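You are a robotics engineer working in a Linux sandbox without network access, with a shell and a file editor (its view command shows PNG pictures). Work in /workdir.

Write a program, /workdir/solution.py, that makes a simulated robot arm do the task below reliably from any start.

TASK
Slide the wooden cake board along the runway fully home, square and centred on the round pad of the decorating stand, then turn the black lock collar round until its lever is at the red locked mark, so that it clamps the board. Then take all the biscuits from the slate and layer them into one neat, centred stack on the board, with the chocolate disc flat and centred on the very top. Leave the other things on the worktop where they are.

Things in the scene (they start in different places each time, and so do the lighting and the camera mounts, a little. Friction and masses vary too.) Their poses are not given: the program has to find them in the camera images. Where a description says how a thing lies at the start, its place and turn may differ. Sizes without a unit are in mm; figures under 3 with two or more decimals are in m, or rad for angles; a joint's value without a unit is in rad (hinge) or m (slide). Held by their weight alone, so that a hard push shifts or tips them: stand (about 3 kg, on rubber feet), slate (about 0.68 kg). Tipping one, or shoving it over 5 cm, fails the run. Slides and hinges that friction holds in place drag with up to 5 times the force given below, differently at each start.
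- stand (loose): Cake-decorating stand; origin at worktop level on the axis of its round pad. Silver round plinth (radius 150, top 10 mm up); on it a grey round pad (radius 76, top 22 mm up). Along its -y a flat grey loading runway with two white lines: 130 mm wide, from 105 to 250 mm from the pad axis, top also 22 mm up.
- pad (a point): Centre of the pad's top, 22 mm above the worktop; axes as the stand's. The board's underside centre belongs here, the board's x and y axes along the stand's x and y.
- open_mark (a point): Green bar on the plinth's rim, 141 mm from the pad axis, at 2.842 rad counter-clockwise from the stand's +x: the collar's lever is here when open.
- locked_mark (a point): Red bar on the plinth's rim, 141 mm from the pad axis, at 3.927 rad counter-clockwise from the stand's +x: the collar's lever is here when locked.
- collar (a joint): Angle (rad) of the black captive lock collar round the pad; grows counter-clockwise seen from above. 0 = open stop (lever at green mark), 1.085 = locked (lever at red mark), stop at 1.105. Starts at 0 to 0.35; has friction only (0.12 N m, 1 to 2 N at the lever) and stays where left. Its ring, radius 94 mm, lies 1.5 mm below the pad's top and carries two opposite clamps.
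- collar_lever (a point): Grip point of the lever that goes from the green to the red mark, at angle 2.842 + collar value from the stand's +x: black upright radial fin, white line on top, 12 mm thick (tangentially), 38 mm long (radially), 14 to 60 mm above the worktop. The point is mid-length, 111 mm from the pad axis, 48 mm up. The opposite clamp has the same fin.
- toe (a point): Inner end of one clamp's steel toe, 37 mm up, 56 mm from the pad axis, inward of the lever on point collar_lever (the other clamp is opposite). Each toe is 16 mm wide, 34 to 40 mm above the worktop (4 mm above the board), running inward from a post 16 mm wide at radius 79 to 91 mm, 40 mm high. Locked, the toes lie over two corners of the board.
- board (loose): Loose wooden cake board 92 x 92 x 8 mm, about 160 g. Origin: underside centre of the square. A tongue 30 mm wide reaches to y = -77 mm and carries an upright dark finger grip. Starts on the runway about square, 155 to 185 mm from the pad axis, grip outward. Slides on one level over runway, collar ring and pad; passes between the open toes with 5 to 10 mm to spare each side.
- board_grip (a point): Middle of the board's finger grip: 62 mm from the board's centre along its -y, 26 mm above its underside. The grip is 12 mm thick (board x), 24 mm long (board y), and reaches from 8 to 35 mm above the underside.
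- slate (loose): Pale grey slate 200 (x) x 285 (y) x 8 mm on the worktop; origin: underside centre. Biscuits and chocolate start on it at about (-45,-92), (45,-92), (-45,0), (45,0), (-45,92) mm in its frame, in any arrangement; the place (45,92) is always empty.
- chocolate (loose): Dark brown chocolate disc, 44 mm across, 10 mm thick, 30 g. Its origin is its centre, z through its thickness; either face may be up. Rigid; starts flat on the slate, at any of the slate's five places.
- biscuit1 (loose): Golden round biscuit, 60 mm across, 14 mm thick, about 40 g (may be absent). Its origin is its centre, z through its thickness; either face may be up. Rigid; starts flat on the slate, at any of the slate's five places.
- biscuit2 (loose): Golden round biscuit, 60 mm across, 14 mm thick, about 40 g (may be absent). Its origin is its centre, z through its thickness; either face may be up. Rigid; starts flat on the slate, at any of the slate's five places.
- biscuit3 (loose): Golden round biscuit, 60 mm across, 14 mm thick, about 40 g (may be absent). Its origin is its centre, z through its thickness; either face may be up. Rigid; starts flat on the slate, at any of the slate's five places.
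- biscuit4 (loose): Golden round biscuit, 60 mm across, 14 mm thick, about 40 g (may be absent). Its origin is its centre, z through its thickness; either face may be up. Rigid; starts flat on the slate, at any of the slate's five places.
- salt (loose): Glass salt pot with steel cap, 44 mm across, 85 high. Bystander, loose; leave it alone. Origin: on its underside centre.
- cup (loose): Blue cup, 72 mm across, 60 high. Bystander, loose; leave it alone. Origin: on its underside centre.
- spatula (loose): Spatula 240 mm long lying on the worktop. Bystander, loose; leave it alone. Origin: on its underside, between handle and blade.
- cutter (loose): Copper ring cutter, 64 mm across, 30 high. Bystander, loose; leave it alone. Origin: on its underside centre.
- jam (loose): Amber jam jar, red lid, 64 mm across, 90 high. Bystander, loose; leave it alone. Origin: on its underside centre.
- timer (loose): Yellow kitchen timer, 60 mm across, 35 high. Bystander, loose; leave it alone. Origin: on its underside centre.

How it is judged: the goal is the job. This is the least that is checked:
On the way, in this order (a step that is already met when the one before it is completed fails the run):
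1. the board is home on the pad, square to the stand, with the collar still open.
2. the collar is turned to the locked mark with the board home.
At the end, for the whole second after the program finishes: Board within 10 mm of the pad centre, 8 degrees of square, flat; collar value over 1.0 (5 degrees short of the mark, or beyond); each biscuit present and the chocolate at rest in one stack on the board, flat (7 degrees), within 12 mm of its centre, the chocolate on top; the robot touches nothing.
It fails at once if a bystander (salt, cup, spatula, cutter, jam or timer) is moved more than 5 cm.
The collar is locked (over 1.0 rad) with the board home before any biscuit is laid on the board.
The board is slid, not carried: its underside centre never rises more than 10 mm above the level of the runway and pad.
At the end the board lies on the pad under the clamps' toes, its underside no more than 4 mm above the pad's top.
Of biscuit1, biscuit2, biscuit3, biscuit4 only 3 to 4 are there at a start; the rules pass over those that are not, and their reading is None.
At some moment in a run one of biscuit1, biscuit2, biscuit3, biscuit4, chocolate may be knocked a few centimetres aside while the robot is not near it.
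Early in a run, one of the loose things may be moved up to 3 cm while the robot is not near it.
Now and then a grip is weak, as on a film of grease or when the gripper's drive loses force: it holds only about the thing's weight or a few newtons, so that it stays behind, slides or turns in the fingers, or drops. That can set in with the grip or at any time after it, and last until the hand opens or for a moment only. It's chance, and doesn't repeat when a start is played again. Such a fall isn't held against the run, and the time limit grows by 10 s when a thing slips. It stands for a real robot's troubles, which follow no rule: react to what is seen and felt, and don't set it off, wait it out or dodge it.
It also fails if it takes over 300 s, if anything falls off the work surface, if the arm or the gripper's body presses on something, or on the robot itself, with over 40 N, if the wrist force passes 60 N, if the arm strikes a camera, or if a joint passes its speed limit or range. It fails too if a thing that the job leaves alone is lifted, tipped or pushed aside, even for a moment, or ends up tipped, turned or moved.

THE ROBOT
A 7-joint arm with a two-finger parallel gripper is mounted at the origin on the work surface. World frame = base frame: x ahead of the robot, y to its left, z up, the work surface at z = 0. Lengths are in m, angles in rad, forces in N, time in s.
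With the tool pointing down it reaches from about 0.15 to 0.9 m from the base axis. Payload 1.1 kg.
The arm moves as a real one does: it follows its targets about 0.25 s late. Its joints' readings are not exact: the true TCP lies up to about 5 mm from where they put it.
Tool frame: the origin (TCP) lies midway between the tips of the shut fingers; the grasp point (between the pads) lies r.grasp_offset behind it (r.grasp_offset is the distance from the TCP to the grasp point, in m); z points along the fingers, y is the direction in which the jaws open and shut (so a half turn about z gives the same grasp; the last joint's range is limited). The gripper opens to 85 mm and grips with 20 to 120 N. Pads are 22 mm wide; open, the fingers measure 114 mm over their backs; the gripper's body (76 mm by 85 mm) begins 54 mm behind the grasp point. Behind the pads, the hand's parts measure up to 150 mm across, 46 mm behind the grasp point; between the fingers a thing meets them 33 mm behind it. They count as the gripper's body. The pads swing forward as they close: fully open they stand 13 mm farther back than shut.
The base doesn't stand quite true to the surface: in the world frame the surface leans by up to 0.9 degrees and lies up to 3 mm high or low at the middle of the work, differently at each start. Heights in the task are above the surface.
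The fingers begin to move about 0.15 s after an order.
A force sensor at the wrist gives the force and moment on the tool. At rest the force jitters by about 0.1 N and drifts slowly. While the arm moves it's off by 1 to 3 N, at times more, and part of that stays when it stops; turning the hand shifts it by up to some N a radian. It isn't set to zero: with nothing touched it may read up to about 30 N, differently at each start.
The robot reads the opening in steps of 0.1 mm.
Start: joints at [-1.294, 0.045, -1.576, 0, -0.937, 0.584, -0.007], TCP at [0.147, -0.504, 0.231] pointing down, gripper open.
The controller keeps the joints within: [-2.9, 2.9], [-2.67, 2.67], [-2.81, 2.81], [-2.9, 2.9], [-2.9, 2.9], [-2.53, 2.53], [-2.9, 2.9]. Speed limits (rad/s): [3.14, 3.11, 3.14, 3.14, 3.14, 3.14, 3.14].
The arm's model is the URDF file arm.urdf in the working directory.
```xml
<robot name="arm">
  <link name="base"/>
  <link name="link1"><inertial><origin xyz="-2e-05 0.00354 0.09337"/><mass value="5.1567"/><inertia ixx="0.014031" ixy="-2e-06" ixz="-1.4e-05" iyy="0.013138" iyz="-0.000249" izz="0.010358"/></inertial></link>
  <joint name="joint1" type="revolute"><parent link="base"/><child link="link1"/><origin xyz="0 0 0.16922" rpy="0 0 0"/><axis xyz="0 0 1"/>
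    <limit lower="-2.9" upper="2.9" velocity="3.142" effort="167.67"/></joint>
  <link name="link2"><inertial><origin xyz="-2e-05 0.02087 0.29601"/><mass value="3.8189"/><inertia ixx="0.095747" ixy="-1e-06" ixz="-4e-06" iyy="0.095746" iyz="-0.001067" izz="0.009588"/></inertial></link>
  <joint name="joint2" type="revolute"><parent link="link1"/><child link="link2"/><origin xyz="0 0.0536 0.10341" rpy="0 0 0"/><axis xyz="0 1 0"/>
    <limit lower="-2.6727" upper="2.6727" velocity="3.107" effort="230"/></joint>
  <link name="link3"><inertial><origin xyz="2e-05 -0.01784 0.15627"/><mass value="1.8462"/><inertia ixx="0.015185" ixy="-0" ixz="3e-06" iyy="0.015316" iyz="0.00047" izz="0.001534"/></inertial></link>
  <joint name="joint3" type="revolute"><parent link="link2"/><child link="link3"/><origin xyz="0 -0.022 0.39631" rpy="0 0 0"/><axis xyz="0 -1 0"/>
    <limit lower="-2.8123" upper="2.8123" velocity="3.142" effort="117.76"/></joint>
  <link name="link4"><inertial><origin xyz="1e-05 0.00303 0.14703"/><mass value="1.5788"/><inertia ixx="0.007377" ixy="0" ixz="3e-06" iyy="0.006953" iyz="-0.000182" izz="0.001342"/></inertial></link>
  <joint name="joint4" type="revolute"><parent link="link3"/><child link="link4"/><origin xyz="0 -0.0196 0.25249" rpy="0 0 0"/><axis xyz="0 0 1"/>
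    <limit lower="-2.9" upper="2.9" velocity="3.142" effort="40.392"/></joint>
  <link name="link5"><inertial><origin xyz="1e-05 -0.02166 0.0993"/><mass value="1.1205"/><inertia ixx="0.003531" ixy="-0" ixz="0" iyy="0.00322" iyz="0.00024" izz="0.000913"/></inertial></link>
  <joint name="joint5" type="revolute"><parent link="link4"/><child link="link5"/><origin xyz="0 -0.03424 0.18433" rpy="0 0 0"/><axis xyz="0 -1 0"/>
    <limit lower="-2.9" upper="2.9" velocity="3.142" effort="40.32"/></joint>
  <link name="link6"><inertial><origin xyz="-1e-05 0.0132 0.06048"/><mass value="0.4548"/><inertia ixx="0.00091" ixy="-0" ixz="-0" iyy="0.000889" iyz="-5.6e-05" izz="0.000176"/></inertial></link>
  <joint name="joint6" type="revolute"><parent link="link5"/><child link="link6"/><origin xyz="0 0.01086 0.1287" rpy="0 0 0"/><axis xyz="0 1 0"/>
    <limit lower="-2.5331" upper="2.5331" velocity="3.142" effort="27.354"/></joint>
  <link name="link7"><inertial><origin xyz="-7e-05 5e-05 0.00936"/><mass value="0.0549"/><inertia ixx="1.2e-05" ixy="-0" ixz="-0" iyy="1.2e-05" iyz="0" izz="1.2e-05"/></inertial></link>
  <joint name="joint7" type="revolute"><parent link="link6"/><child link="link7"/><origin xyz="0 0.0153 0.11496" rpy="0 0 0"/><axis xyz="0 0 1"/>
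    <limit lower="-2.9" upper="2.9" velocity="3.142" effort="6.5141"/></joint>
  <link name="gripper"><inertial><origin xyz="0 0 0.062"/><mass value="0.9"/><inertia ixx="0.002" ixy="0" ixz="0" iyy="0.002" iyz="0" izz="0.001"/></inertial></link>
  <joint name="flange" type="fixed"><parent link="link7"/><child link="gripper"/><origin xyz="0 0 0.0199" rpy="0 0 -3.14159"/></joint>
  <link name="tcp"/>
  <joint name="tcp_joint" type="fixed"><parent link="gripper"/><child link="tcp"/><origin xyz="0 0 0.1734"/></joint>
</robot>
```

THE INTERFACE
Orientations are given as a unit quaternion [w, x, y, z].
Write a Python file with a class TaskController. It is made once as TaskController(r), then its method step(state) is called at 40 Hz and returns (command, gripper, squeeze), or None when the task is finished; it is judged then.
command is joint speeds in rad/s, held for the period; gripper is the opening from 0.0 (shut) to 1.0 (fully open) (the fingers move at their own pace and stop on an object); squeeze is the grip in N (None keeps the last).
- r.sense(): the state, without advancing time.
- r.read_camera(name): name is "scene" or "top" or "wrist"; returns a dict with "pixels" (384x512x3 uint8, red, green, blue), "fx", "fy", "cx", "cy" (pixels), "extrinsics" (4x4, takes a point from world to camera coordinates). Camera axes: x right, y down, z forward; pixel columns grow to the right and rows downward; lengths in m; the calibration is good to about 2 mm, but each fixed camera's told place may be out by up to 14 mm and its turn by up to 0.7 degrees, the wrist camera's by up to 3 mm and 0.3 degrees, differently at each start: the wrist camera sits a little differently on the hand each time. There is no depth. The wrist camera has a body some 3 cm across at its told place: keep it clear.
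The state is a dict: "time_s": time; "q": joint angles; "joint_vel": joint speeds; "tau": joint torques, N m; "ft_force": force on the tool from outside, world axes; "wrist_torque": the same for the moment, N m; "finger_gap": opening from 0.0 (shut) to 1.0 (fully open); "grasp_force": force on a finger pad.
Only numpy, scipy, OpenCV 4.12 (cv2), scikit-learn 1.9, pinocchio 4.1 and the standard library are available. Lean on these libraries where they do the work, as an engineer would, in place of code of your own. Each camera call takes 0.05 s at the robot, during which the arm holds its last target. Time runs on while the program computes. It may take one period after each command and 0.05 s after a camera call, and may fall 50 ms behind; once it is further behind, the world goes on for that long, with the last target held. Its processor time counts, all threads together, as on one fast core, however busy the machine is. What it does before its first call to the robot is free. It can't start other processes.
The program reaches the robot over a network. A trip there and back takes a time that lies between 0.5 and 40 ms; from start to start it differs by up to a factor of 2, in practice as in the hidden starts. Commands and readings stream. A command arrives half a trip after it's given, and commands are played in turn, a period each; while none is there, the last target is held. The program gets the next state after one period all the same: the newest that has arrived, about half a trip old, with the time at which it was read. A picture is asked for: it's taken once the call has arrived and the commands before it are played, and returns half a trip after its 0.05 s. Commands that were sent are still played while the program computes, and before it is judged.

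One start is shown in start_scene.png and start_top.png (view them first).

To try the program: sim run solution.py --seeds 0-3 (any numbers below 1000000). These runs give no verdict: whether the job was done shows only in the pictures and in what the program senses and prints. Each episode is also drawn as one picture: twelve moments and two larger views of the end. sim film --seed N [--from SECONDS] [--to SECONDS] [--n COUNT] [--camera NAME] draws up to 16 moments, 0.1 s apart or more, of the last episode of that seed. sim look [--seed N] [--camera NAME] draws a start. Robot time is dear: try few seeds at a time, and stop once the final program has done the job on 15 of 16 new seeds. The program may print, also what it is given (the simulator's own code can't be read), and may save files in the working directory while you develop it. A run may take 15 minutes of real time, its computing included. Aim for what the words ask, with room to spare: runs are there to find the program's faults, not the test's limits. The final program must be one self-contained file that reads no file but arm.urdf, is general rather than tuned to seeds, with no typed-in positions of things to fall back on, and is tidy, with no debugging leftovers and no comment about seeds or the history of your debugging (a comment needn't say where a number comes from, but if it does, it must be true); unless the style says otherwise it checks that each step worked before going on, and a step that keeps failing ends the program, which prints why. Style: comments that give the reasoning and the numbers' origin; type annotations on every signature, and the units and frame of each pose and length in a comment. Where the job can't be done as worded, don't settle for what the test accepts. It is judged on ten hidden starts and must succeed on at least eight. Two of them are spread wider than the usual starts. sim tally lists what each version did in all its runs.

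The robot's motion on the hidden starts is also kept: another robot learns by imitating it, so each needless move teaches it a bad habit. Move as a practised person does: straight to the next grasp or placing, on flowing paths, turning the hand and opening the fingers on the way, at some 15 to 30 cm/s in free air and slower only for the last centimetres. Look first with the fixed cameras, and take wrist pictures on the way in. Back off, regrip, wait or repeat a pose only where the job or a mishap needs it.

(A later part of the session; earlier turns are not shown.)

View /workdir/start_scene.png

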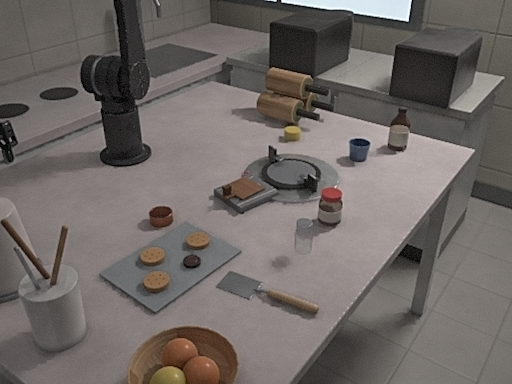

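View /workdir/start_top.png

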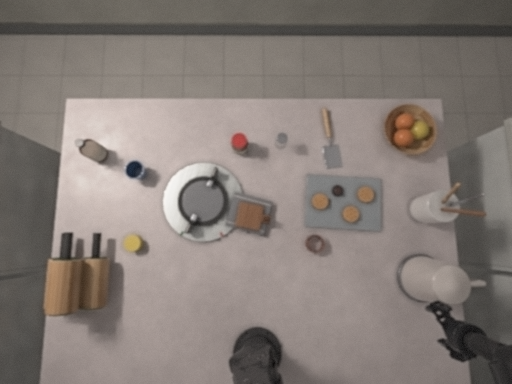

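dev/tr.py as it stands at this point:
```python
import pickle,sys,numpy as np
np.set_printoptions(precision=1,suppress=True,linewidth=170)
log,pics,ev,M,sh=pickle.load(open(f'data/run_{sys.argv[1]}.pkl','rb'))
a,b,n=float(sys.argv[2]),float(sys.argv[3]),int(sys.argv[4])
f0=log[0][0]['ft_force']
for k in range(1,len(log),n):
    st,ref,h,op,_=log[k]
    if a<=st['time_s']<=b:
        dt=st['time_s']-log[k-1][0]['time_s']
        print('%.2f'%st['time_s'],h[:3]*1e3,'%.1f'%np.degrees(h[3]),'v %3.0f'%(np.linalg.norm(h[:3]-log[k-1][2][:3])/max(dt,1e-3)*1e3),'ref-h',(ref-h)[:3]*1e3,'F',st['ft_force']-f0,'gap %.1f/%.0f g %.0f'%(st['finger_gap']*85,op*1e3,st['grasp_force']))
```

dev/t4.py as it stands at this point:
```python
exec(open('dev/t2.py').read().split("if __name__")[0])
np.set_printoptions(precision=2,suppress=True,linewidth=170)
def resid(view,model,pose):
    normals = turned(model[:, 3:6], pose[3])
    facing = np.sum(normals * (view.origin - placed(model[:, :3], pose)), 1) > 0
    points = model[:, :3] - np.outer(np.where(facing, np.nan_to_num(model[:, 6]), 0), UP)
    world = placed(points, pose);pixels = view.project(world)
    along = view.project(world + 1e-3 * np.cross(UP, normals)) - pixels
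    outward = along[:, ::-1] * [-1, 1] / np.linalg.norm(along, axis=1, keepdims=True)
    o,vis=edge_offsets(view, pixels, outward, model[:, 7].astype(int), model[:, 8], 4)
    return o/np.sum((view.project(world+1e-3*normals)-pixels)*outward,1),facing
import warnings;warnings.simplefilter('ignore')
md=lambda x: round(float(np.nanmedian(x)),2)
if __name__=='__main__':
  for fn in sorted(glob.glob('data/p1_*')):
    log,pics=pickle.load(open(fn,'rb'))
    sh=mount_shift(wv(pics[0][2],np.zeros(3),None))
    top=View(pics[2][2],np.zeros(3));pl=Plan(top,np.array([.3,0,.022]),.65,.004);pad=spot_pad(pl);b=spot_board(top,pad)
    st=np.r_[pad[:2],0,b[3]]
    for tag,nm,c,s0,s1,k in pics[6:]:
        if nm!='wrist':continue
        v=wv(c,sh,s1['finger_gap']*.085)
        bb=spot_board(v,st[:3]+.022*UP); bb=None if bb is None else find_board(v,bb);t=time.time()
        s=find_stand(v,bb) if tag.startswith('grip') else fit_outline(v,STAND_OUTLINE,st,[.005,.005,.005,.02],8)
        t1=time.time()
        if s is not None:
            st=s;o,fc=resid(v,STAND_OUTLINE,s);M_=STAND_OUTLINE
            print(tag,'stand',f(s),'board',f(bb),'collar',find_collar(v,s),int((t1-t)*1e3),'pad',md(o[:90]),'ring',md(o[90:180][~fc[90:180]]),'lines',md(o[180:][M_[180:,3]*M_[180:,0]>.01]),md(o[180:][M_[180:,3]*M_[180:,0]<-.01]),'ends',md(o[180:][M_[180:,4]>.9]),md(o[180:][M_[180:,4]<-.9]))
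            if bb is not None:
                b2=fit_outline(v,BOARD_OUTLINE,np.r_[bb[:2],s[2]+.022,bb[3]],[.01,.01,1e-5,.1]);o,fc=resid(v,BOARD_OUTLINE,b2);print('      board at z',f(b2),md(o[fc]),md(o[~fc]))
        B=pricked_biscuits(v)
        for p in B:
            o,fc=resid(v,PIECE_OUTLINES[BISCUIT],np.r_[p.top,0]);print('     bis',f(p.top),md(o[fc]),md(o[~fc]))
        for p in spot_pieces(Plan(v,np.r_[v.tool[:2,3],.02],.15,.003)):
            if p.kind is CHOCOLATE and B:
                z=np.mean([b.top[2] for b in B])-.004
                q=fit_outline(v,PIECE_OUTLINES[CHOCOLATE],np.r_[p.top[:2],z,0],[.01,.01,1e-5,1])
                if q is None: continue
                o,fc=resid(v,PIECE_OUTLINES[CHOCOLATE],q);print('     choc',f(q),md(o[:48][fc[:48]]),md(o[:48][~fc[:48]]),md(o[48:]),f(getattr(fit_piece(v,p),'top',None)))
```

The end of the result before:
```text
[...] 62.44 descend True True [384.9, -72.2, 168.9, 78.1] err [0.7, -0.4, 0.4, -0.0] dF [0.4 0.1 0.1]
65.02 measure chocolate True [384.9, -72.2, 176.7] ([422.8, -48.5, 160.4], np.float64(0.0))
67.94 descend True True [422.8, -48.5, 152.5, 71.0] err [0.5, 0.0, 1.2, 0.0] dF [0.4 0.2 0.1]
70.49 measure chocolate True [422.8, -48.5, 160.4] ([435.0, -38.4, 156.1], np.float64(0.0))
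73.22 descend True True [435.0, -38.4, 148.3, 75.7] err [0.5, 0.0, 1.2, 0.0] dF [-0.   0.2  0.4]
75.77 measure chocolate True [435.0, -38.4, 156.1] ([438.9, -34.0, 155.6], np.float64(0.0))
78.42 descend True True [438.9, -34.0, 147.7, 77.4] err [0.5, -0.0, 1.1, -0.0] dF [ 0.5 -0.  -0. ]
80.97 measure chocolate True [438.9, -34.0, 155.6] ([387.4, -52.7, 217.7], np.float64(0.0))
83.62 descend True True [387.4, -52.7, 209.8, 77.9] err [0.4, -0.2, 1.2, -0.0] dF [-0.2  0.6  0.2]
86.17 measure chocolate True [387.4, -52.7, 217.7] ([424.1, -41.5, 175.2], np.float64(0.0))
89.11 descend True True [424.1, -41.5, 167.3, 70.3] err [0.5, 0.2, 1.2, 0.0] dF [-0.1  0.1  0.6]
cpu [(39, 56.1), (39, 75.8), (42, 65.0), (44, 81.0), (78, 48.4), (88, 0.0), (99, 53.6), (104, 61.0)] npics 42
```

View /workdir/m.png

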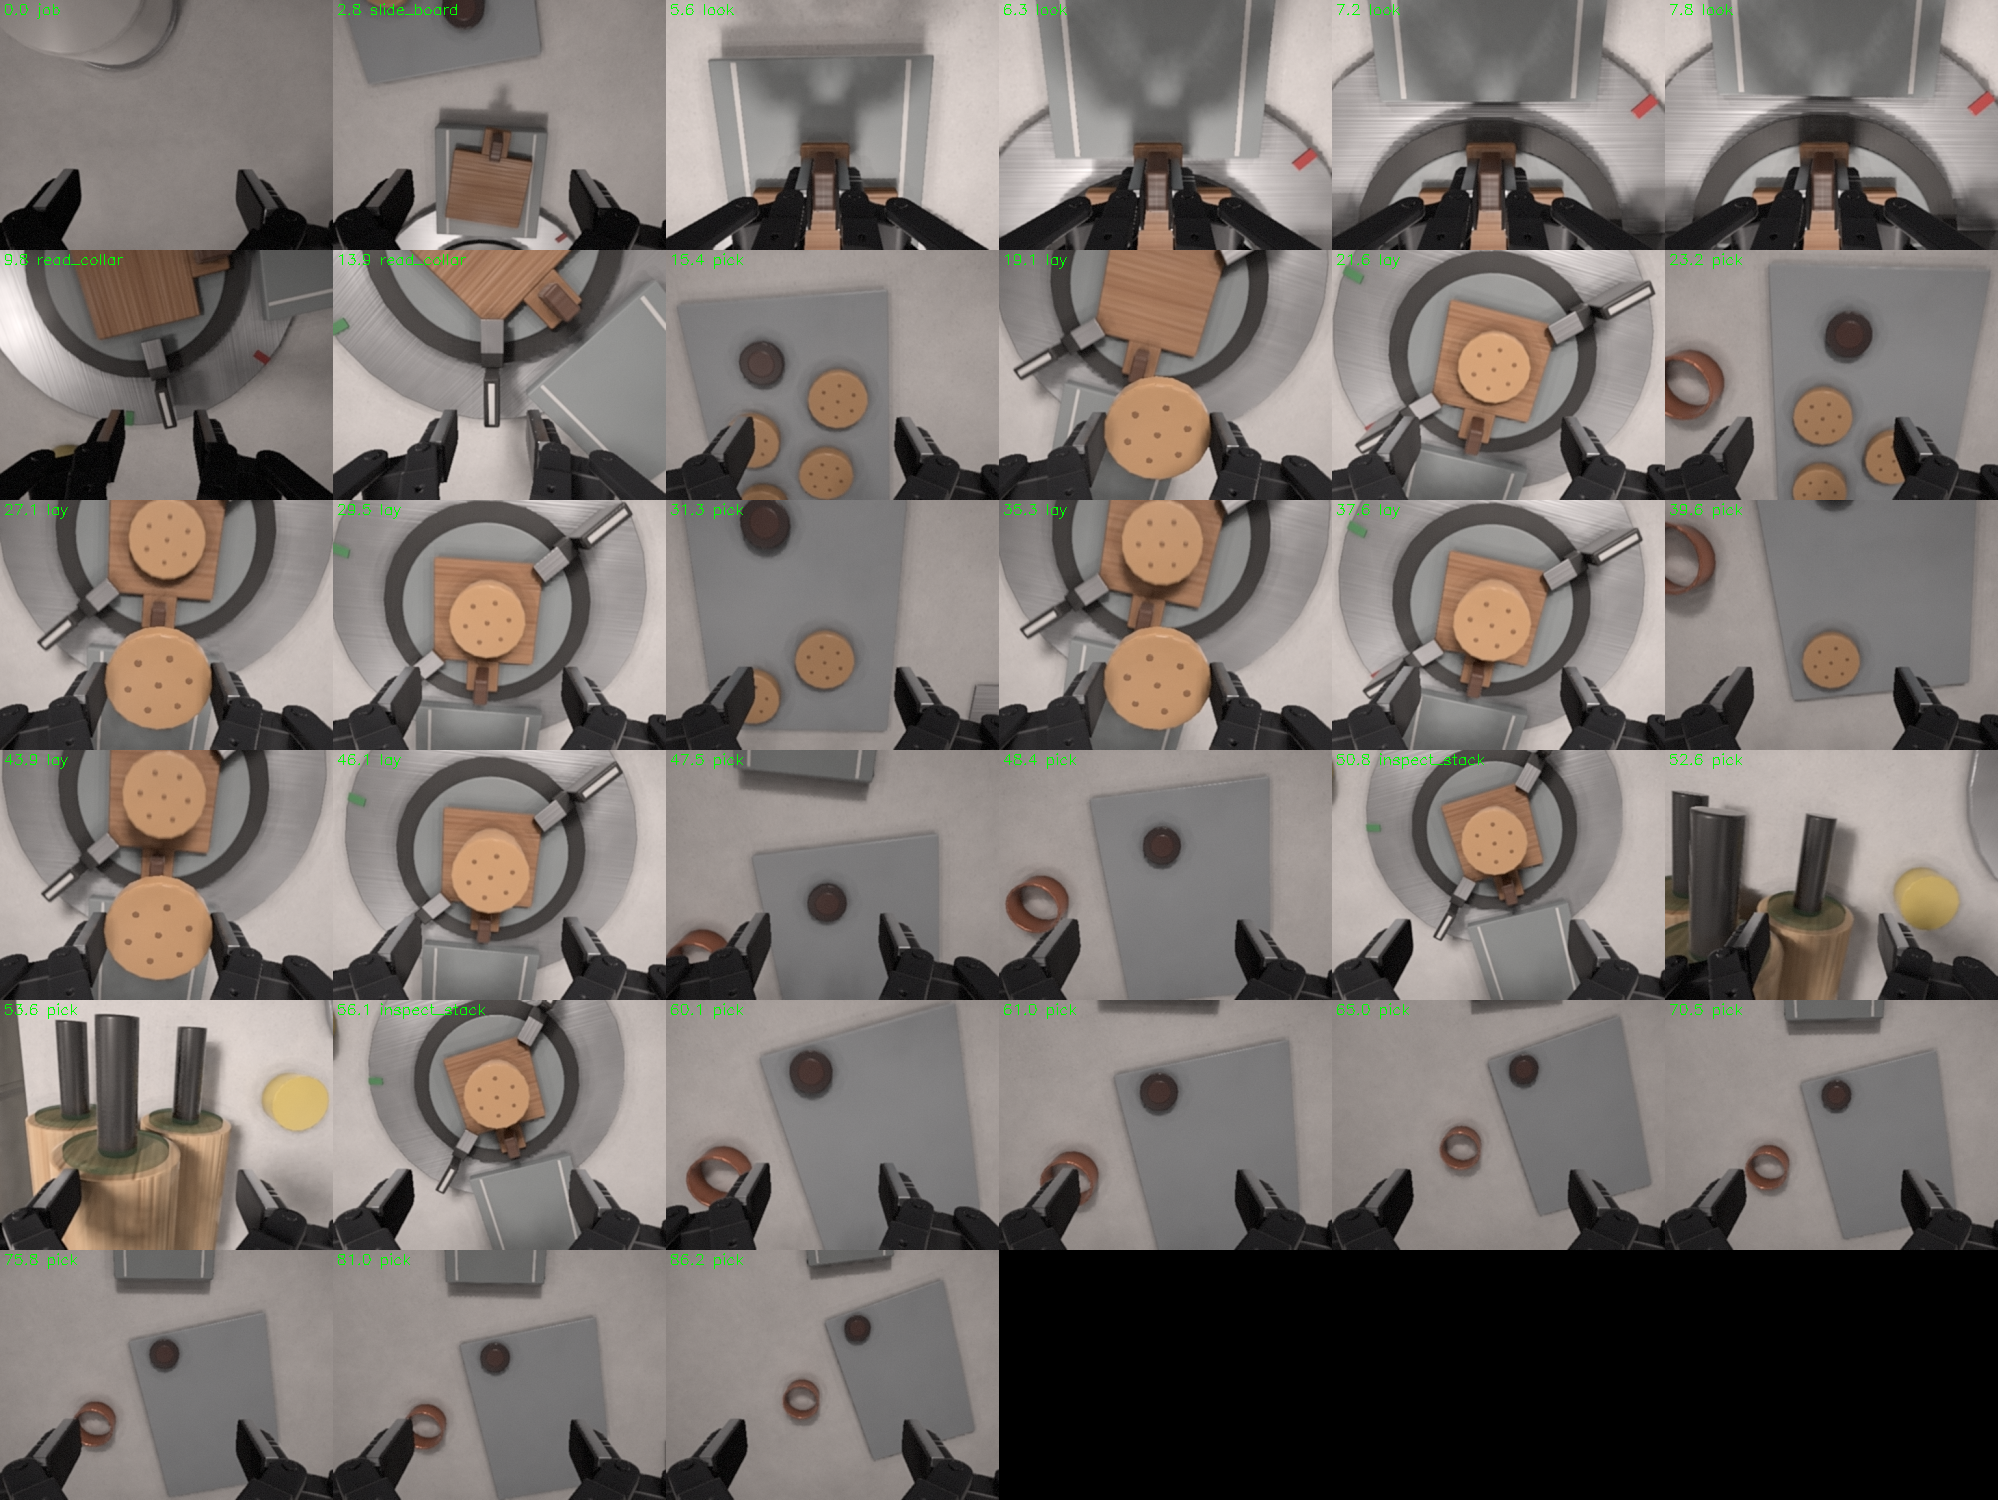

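```bash
cd /workdir; cp data/run_5f407b2b.pkl data/old1.pkl; cat > dev/sub.py <<'E'
def sub(f,*pairs):
    s=open(f).read()
    for a,b in pairs:
        assert a in s,a
        s=s.replace(a,b)
    open(f,'w').write(s)
def between(f,a,b,new):
    s=open(f).read();i=s.index(a);j=s.index(b,i) if b else len(s);open(f,'w').write(s[:i]+new+s[j:])
E
cat > dev/t8.py <<'E'
exec(open('dev/t4.py').read().split("if __name__=='__main__':\n  for fn")[0])
V=[]
log,pics,ev,M2,sh=pickle.load(open('data/old1.pkl','rb'))
for tag,n,c,st,k in pics:
    t=st['time_s']
    if n=='wrist' and 'pick' in tag and not 52<t<54 and not 39<t<40: V.append((t,wv(c,sh,st['finger_gap']*.085),np.array([.457,-.099,.0155]) if t<50 else np.array([.43,-.072,.0155])))
for fn,g in zip(sorted(glob.glob('data/p1_*')),([.4715,-.2727,.020],[.459,-.1,.015])):
    log,pics=pickle.load(open(fn,'rb'));sh=mount_shift(wv(pics[0][2],np.zeros(3),None))
    for tag,nm,c,s0,s1,k in pics[-6:]:
        if nm=='wrist': V.append((tag,wv(c,sh),np.array(g)))
if __name__=='__main__':
  for t,v,g in V:
    r,gr,b=cv2.split(cv2.GaussianBlur(v.rgb,(0,0),1.5));v.channels=(v.channels[0],(r-b)/(r+b+10))
    EDGE_STEP[1]=.005
    p=Plan(v,g,.05,.002);rim=p.band(p.warm,.016,.02);sc=p.band(p.warm,0,.011)-rim;sc=np.where(p.band(p.light,0,.02)<np.log(110),sc,np.nan)
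    pk=p.peaks(sc,.02,.02,1)
    if not pk: print(t,'none');continue
    rimo=circle(.0215,0,.009,GREY,1,48)
    a=fit_outline(v,BOSS_OUTLINE,np.r_[pk[0],0],[.01,.01,.02,.01],6,.5)
    b_=fit_outline(v,rimo,np.r_[pk[0],0],[.01,.01,.02,.01],6,.5)
    c=fit_outline(v,np.vstack([rimo,BOSS_OUTLINE]),np.r_[pk[0],0],[.01,.01,.02,.01],6,.5)
    q=fit_outline(v,np.vstack([rimo,BOSS_OUTLINE]),np.r_[pk[0],0],[.01,.01,1e-5,.01],6,.3)
    o,fc=resid(v,rimo,q);o2,_=resid(v,BOSS_OUTLINE,q)
    print(t,round(float(np.nanmax(sc)),3),'boss',f(a),'rim',f(b_),'both',f(c),md(o[fc]),md(o[~fc]),md(o2))
E
python3 dev/t8.py; python3 dev/tr.py 5f407b2b 11.2 24 5 | cut -c1-130
```

```text
15.4083 0.059 boss None rim [457.82 -98.18  15.87  -0.  ] both [458.   -97.83  16.77  -0.  ] -0.05 0.02 0.14
23.225 0.1 boss [456.98 -98.57  18.95  -0.  ] rim None both None -0.36 -0.04 0.08
31.2667 0.089 boss [458.94 -98.29  19.     0.  ] rim [ 459.62 -100.66   22.67   -0.  ] both [458.06 -98.27  15.5   -0.  ] 0.05 -0.37 0.06
47.45 0.086 boss None rim [456.43 -99.47  13.91   0.  ] both [456.5  -99.1   14.96   0.  ] -0.04 -0.01 0.09
48.35 0.088 boss [458.01 -96.58  23.07   0.  ] rim [457.4  -98.53  15.69  -0.  ] both [457.52 -98.34  16.29   0.  ] -0.04 0.09 0.19
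60.1333 0.086 boss None rim [431.41 -64.78  16.46  -0.  ] both [431.5  -64.55  16.71  -0.  ] -0.12 0.19 0.13
61.0333 0.086 boss None rim [430.83 -65.75  14.95  -0.  ] both [430.9  -65.64  14.9   -0.  ] -0.17 0.08 0.02
65.0167 0.091 boss [427.83 -62.22  82.96  -0.  ] rim [431.63 -66.43  15.86   0.  ] both [429.19 -65.02  52.94  -0.  ] 0.09 0.13 0.14
70.4917 0.087 boss [433.9  -57.7   78.27  -0.  ] rim [431.41 -62.92  44.33  -0.  ] both None 0.03 0.16 0.05
75.7667 0.081 boss [435.31 -54.56  82.01  -0.  ] rim [431.93 -62.42  40.73   0.  ] both [430.85 -65.02  20.95   0.  ] -0.06 0.12 0.14
80.975 0.082 boss [435.72 -55.23  76.27  -0.  ] rim [431.21 -64.    25.36  -0.  ] both [431.14 -64.71  18.65   0.  ] 0.1 0.11 0.21
86.175 0.088 boss None rim [431.38 -66.3   18.62   0.  ] both None 0.2 0.35 0.92
bis14_mv 0.09 boss [ 471.84 -282.45    6.27    0.  ] rim [ 471.   -277.6    11.73    0.  ] both [ 471.26 -278.71   10.52    0.  ] -0.76 -0.53 -0.36
bis14_mv 0.067 boss [ 470.95 -272.14   21.02   -0.  ] rim [ 472.22 -273.92   15.46    0.  ] both [ 471.87 -273.4    17.27   -0.  ] -0.37 -0.42 0.01
bis14 0.067 boss [ 470.73 -271.94   22.37   -0.  ] rim [ 472.22 -273.67   15.88   -0.  ] both [ 471.83 -273.24   17.75    0.  ] -0.3 -0.41 0.12
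bis6 0.085 boss [ 471.2  -272.26   20.04    0.  ] rim [ 472.33 -273.74   15.87    0.  ] both [ 471.87 -273.05   18.03    0.  ] -0.25 -0.64 0.0
bis14_mv 0.056 boss [459.52 -98.63  20.96  -0.  ] rim [ 458.04 -100.32   15.34    0.  ] both [458.42 -99.89  16.91   0.  ] 0.0 0.08 0.29
bis14_mv 0.082 boss None rim [459.32 -99.69  13.69   0.  ] both [459.32 -99.75  14.77   0.  ] 0.06 -0.23 0.01
bis14 0.082 boss None rim [459.24 -99.33  12.67   0.  ] both [459.25 -99.47  13.44   0.  ] -0.06 -0.28 0.05
bis6 0.085 boss [459.4  -99.28  15.97  -0.  ] rim [458.48 -98.3   11.7    0.  ] both [458.82 -98.86  13.4    0.  ] -0.07 -0.4 -0.01
11.21 [398.6 300.3  40.9] -12.2 v   4 ref-h [-0.8 -0.6 -1.4] F [ 0.1 -0.   0.1] gap 23.1/0 g 0
11.33 [398.4 300.   40.7] -12.2 v   1 ref-h [-0.7 -0.4 -1. ] F [-0.9 -1.1  6.5] gap 11.4/0 g 30
11.46 [398.4 300.   40.7] -12.2 v   1 ref-h [-1.  -1.7  0.7] F [-1.2 -0.7  7.3] gap 11.4/0 g 30
11.58 [398.4 299.7  40.7] -12.0 v   6 ref-h [-1.8 -6.3  0.9] F [-1.5 -0.9  7.3] gap 11.4/0 g 30
11.71 [397.9 297.8  40.7] -10.9 v  25 ref-h [ -2.5 -13.5   1.3] F [-1.1 -0.8 10.6] gap 11.4/0 g 31
11.83 [397.1 292.6  40.6] -8.1 v  54 ref-h [ -1.9 -20.3   1.7] F [-0.8 -1.3  8.2] gap 11.4/0 g 31
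11.96 [396.2 284.1  40.5] -3.7 v  79 ref-h [  0.1 -24.1   1.9] F [-0.6  0.1  5.4] gap 11.4/0 g 30
12.08 [396.1 273.2  40.4] 1.8 v  91 ref-h [  2.8 -25.5   2.1] F [-0.3  1.4  1.3] gap 11.4/0 g 29
12.21 [397.2 261.4  40.3] 7.9 v  96 ref-h [  5.5 -25.5   2.2] F [ 0.6  0.7 -0.9] gap 11.4/0 g 29
12.33 [399.7 249.6  40.2] 14.3 v  97 ref-h [  7.4 -23.4   2.2] F [ 0.5  2.  -2.5] gap 11.4/0 g 28
12.46 [403.3 238.4  40.1] 20.3 v  91 ref-h [  7.1 -18.2   2.3] F [ 0.5  2.1 -3.7] gap 11.4/0 g 28
12.58 [407.2 229.4  40. ] 25.4 v  71 ref-h [  4.6 -11.5   2.2] F [ 0.5  3.2 -4.8] gap 11.4/0 g 28
12.71 [410.4 223.4  40. ] 28.9 v  42 ref-h [ 1.7 -5.8  2.1] F [ 0.7  4.  -3.7] gap 11.4/0 g 28
12.83 [412.2 220.5  40. ] 30.7 v  19 ref-h [-0.  -2.8  2. ] F [ 1.6  5.3 -6.4] gap 11.4/0 g 28
12.96 [412.9 219.3  40. ] 31.5 v   7 ref-h [-0.5 -1.5  1.7] F [  3.3   5.5 -11. ] gap 11.4/0 g 27
13.08 [413.2 218.9  40. ] 31.8 v   3 ref-h [-0.8 -1.   1.4] F [  3.1   5.3 -11.1] gap 11.4/40 g 27
13.26 [412.4 218.1  40.1] 31.9 v  29 ref-h [-0.  -0.3  1.4] F [-0.8  0.8  0. ] gap 17.2/40 g 0
13.38 [412.1 217.7  40.4] 31.9 v   5 ref-h [0.3 0.2 6.5] F [0.1 0.1 0.1] gap 35.7/40 g 0
13.51 [411.5 217.3  42. ] 31.9 v  25 ref-h [ 0.9  0.6 25.6] F [ 0.1  0.4 -0.3] gap 40.0/40 g 0
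13.63 [408.8 215.9  49.5] 31.9 v  98 ref-h [ 3.7  1.6 46. ] F [-0.6 -0.5 -0.7] gap 40.0/40 g 0
13.76 [409.6 216.3  68.4] 31.9 v 179 ref-h [ 4.6 -3.8 44.8] F [-0.3 -0.3 -0.7] gap 40.0/40 g 0
13.93 [412.3 214.   98.3] 32.6 v 158 ref-h [  6.9 -17.   18.2] F [0.2 0.7 0.8] gap 40.0/78 g 0
14.06 [415.2 207.3 109.8] 33.7 v  96 ref-h [ 12.6 -36.7   6.9] F [-0.1  0.6  0.8] gap 40.0/78 g 0
14.18 [420.6 193.4 114.6] 36.2 v 156 ref-h [ 17.8 -55.3   2.3] F [-0.5  0.8  0.7] gap 56.7/78 g 0
14.31 [430.5 170.5 117.6] 40.0 v 228 ref-h [ 18.7 -65.7  -0.6] F [ 0.8  1.3 -0.9] gap 74.4/78 g 0
14.43 [440.9 141.  118.6] 44.6 v 261 ref-h [ 19.2 -69.5  -1.7] F [ 0.1 -0.6 -0. ] gap 78.0/78 g 0
14.56 [449.2 108.4 118.7] 49.7 v 272 ref-h [ 21.7 -70.2  -1.7] F [-1.2  0.9 -0.8] gap 78.0/78 g 0
14.68 [459.4  75.6 119.5] 55.0 v 277 ref-h [ 22.4 -70.7  -2.5] F [-0.1  0.5  0.8] gap 78.0/78 g 0
14.81 [470.4  42.6 119.8] 60.4 v 278 ref-h [ 22.3 -71.   -2.8] F [-0.   0.3  0.1] gap 78.0/78 g 0
14.93 [481.1   9.5 119.8] 65.8 v 278 ref-h [ 22.4 -71.1  -2.9] F [-1.4  0.1 -0.2] gap 78.0/78 g 0
15.06 [491.9 -23.7 119.9] 71.3 v 279 ref-h [ 22.4 -71.   -3. ] F [-0.7 -0.7  0.7] gap 78.0/78 g 0
15.18 [502.7 -56.8 120. ] 76.7 v 278 ref-h [ 20.9 -66.4  -3.1] F [-0.6  1.7 -0.3] gap 78.0/78 g 0
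15.31 [513.  -88.8 120.1] 81.8 v 258 ref-h [ 16.6 -52.7  -3.1] F [-0.9 -0.3  1.2] gap 78.0/78 g 0
15.49 [ 524.4 -125.8  120. ] 87.6 v 184 ref-h [  7.5 -22.9  -3.1] F [-0.5 -0.5  0.6] gap 78.0/78 g 0
15.62 [ 528.4 -139.4  119.8] 89.8 v  83 ref-h [ 2.5 -6.8 -6.5] F [-0.  -1.   0.5] gap 78.0/78 g 0
15.74 [ 530. -145.  119.] 91.5 v  26 ref-h [ -1.    3.6 -18.6] F [ 0.2 -0.1  0.7] gap 78.0/78 g 0
15.87 [ 531.9 -145.7  114.9] 93.6 v  65 ref-h [ -3.2   5.2 -37.4] F [-0.3 -0.   1.1] gap 78.0/78 g 0
15.99 [ 533.4 -144.7  101.8] 95.3 v 149 ref-h [ -4.7   4.1 -51.9] F [-0.3 -0.7  0.6] gap 78.0/78 g 0
16.12 [ 532.  -143.1   79.6] 96.1 v 191 ref-h [ -3.3   2.6 -54.1] F [-0.9  0.6 -0.1] gap 78.0/78 g 0
16.24 [ 531.7 -142.6   54.9] 96.4 v 197 ref-h [ -3.    2.1 -44.3] F [ 0.2 -0.3  0.3] gap 78.0/78 g 0
16.37 [ 531.  -142.3   32.7] 96.6 v 158 ref-h [ -2.3   1.8 -27.2] F [-0.1 -0.2  0.2] gap 78.0/78 g 0
16.49 [ 530.2 -141.9   17.6] 96.6 v  94 ref-h [ -1.5   1.3 -12.4] F [-0.1 -0.7 -0.7] gap 78.0/78 g 0
16.62 [ 529.8 -141.4   10.4] 96.7 v  37 ref-h [-1.1  0.8 -5.2] F [-0.5  0.3 -0.4] gap 78.0/78 g 0
16.74 [ 529.9 -141.1    8. ] 96.7 v  12 ref-h [-1.2  0.6 -2.8] F [-0.4 -0.1  0.2] gap 78.0/48 g 0
16.87 [ 529.9 -141.     7.1] 96.7 v   6 ref-h [-1.2  0.4 -1.9] F [-0.3 -0.2 -0. ] gap 75.7/48 g 0
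16.99 [ 529.7 -140.9    6.7] 96.7 v   3 ref-h [-1.   0.3 -1.4] F [-3.7  1.1 19.4] gap 58.6/48 g 25
17.12 [ 529.9 -140.9    6.7] 96.7 v   1 ref-h [-1.2  0.4  3. ] F [-0.3  0.7 16.1] gap 58.4/48 g 26
17.24 [ 529.9 -140.9    6.7] 96.7 v   1 ref-h [-1.2  0.4 22.3] F [-0.2  0.6 14.9] gap 58.4/48 g 26
17.37 [ 527.3 -140.2   10.6] 96.7 v  79 ref-h [ 1.4 -0.3 50.9] F [ 0.1  1.1 -1.3] gap 58.3/48 g 27
17.49 [ 523.6 -139.2   28.2] 96.7 v 184 ref-h [ 5.1  0.2 65.6] F [-0.5 -0.1 -1.4] gap 58.3/48 g 27
17.62 [ 524.6 -139.2   56.3] 96.7 v 240 ref-h [ 3.5  9.6 56.4] F [ 0.3 -0.5  0.9] gap 58.3/48 g 27
17.74 [ 525.8 -136.4   84. ] 96.7 v 202 ref-h [ 1.1 28.  33. ] F [-0.3 -1.6 -0.5] gap 58.3/48 g 27
17.87 [ 526.  -126.3  102.3] 96.5 v 159 ref-h [-0.7 49.1 14.7] F [-0.9 -0.3  0.3] gap 58.3/48 g 27
17.99 [ 530.2 -106.7  113.3] 96.2 v 201 ref-h [-6.7 64.4  3.6] F [-0.2 -1.1  0.7] gap 58.3/48 g 27
18.12 [529.3 -77.9 116.9] 95.9 v 253 ref-h [-7.7 70.6  0.1] F [ 0.6  0.2 -0.1] gap 58.3/48 g 27
18.24 [526.3 -44.9 117.6] 95.6 v 270 ref-h [-6.5 72.6 -0.7] F [ 0.9  0.2 -0.2] gap 58.3/48 g 27
18.37 [524.7 -10.7 118. ] 95.2 v 276 ref-h [-6.8 73.3 -1. ] F [ 0.3 -0.6  0.4] gap 58.3/48 g 27
18.49 [522.8  24.  118.1] 94.8 v 279 ref-h [-6.8 73.5 -1.1] F [ 0.4  0.8 -1.1] gap 58.3/48 g 27
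18.62 [520.   58.8 118.1] 94.4 v 278 ref-h [-5.9 73.7 -1.1] F [-0.6 -0.3 -0.3] gap 58.3/48 g 27
18.74 [516.1  93.4 118.1] 94.0 v 278 ref-h [-3.8 74.1 -1.1] F [ 0.6  1.2 -0.4] gap 58.3/48 g 27
18.87 [514.3 128.1 118.4] 93.6 v 278 ref-h [-3.8 74.3 -1.4] F [ 0.6 -0.1 -0.9] gap 58.3/48 g 27
18.99 [512.4 162.9 118.4] 93.2 v 278 ref-h [-3.7 72.6 -1.5] F [ 0.6  0.7 -1.2] gap 58.3/48 g 27
19.12 [510.6 197.4 118.5] 92.8 v 272 ref-h [-3.2 63.  -1.5] F [ 0.5 -0.4  0.4] gap 58.3/48 g 27
19.29 [508.1 238.5 118.4] 92.4 v 188 ref-h [-1.6 35.2 -1.8] F [-0.1  0.3 -0.4] gap 58.3/48 g 27
19.42 [506.7 256.9 118.2] 92.1 v 127 ref-h [-1.3 21.3 -7.4] F [-0.4  0.4 -0.9] gap 58.3/48 g 27
19.54 [506.7 268.9 116.5] 91.9 v  78 ref-h [ -1.6   9.8 -21.3] F [ 0.1  0.7 -0.1] gap 58.3/48 g 27
19.67 [505.8 274.6 109.4] 91.8 v  87 ref-h [ -0.7   4.2 -36.8] F [-0.1 -0.1  0.1] gap 58.3/48 g 27
19.79 [509.8 279.1  96.6] 91.7 v 135 ref-h [ -4.7  -0.3 -45.9] F [0.  0.5 0.7] gap 58.3/48 g 27
19.92 [509.2 279.6  76.2] 91.7 v 173 ref-h [ -4.1  -0.9 -39.2] F [-1.3  0.4 -0.8] gap 58.3/48 g 27
20.04 [508.4 279.5  56.6] 91.7 v 143 ref-h [ -3.3  -0.7 -23.9] F [-0.2  0.3 -0.3] gap 58.3/48 g 27
20.17 [506.9 279.   42.9] 91.7 v  84 ref-h [ -1.8  -0.2 -10.4] F [-0.2  0.  -0.8] gap 58.3/48 g 27
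20.29 [506.4 278.9  36.9] 91.7 v  29 ref-h [-1.3 -0.2 -4.4] F [-0.3 -0.2 -0.5] gap 58.3/48 g 27
20.42 [506.4 279.1  35. ] 91.7 v  10 ref-h [-1.3 -0.3 -2.5] F [-0.3  0.1 -0.3] gap 58.3/48 g 27
20.54 [506.3 279.1  34.3] 91.7 v   5 ref-h [-1.2 -0.4 -1.8] F [-0.1  0.1 -0.4] gap 58.3/48 g 27
20.73 [506.  279.   33.6] 91.7 v   3 ref-h [-0.9 -0.2 -1.1] F [-0.1  0.2 -0.3] gap 58.3/78 g 27
20.85 [506.  279.   33.4] 91.7 v   1 ref-h [-0.8 -0.2 -0.2] F [-0.2  0.1  0.1] gap 72.2/78 g 0
20.98 [505.9 279.   33.4] 91.7 v   1 ref-h [-0.8 -0.2 10.7] F [-0.2  0.1  0.1] gap 78.0/78 g 0
21.10 [505.3 278.6  33.8] 91.7 v  29 ref-h [-0.1  0.2 36.3] F [ 0.2  0.5 -0.7] gap 78.0/78 g 0
21.23 [501.2 276.3  43.8] 91.7 v 132 ref-h [ 3.8  1.5 54.8] F [-1.9  0.8 -0.9] gap 78.0/78 g 0
21.35 [501.6 276.6  66.9] 91.7 v 205 ref-h [ 2.1 -6.5 47.1] F [-0.4  0.5  0.1] gap 78.0/78 g 0
21.48 [501.9 276.2  90.5] 91.8 v 169 ref-h [ -1.2 -25.3  25.6] F [-0.2  0.5  0.4] gap 78.0/78 g 0
21.60 [504.5 269.2 107.5] 91.9 v 150 ref-h [ -8.5 -48.2   8.5] F [-0.6  0.7  0.6] gap 78.0/78 g 0
21.77 [500.  239.3 115.4] 91.7 v 202 ref-h [ -9.4 -52.6   0.7] F [-0.8 -0.7  0.4] gap 78.0/78 g 0
21.90 [496.3 215.4 116. ] 91.6 v 207 ref-h [-11.1 -63.3   0. ] F [ 0.2 -0.5  1.2] gap 78.0/78 g 0
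22.02 [491.8 186.3 116.4] 91.6 v 252 ref-h [-12.1 -68.7  -0.4] F [ 0.2 -0.7  1. ] gap 78.0/78 g 0
22.15 [486.9 153.7 116.7] 91.6 v 270 ref-h [-12.6 -70.7  -0.6] F [-0.5 -0.1  1.8] gap 78.0/78 g 0
22.27 [481.7 119.7 116.8] 91.5 v 277 ref-h [-12.9 -71.3  -0.7] F [-0.7 -0.8  0.5] gap 78.0/78 g 0
22.40 [476.2  85.4 116.8] 91.5 v 280 ref-h [-12.9 -71.6  -0.7] F [-0.2 -0.3  1.4] gap 78.0/78 g 0
22.52 [470.8  51.  116.8] 91.4 v 279 ref-h [-12.9 -71.7  -0.7] F [0.  0.5 0.1] gap 78.0/78 g 0
22.65 [465.3  16.5 116.7] 91.4 v 279 ref-h [-12.8 -71.8  -0.7] F [-0.5 -0.4  0.5] gap 78.0/78 g 0
22.77 [459.8 -18.  116.7] 91.3 v 279 ref-h [-12.8 -71.9  -0.7] F [-1.  -0.2  0.6] gap 78.0/78 g 0
22.90 [454.3 -52.4 116.7] 91.3 v 279 ref-h [-12.7 -71.8  -0.7] F [-0.7 -0.8 -0. ] gap 78.0/78 g 0
23.02 [448.5 -86.8 116.7] 91.2 v 279 ref-h [-11.6 -66.9  -0.7] F [-0.9 -0.9  0.8] gap 78.0/78 g 0
23.15 [ 441.1 -119.2  116.6] 91.1 v 253 ref-h [ -7.1 -53.3  -0.5] F [-0.7 -0.5  0.7] gap 78.0/78 g 0
23.33 [ 433.9 -156.4  116.5] 91.0 v 159 ref-h [ -1.  -23.5  -0.7] F [ 0.1 -0.4  0.2] gap 78.0/78 g 0
23.46 [ 432.2 -169.8  116.5] 91.0 v  83 ref-h [  1.  -11.9  -5.9] F [-0.3 -0.1  0.5] gap 78.0/78 g 0
23.58 [ 432.5 -176.7  115.3] 91.1 v  43 ref-h [  1.3  -6.1 -19.8] F [ 0.2 -0.3  0.7] gap 78.0/78 g 0
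23.71 [ 433.8 -180.3  109.1] 91.2 v  81 ref-h [  0.   -2.6 -37.9] F [-0.1  0.2  0.4] gap 78.0/78 g 0
23.83 [ 438.8 -183.7   96.1] 91.2 v 141 ref-h [ -5.    0.8 -52.6] F [ 0.2 -0.6  1.2] gap 78.0/78 g 0
23.96 [ 439.1 -184.4   74. ] 91.2 v 195 ref-h [ -5.3   1.5 -53.3] F [-0.8 -0.7  0.2] gap 78.0/78 g 0
```

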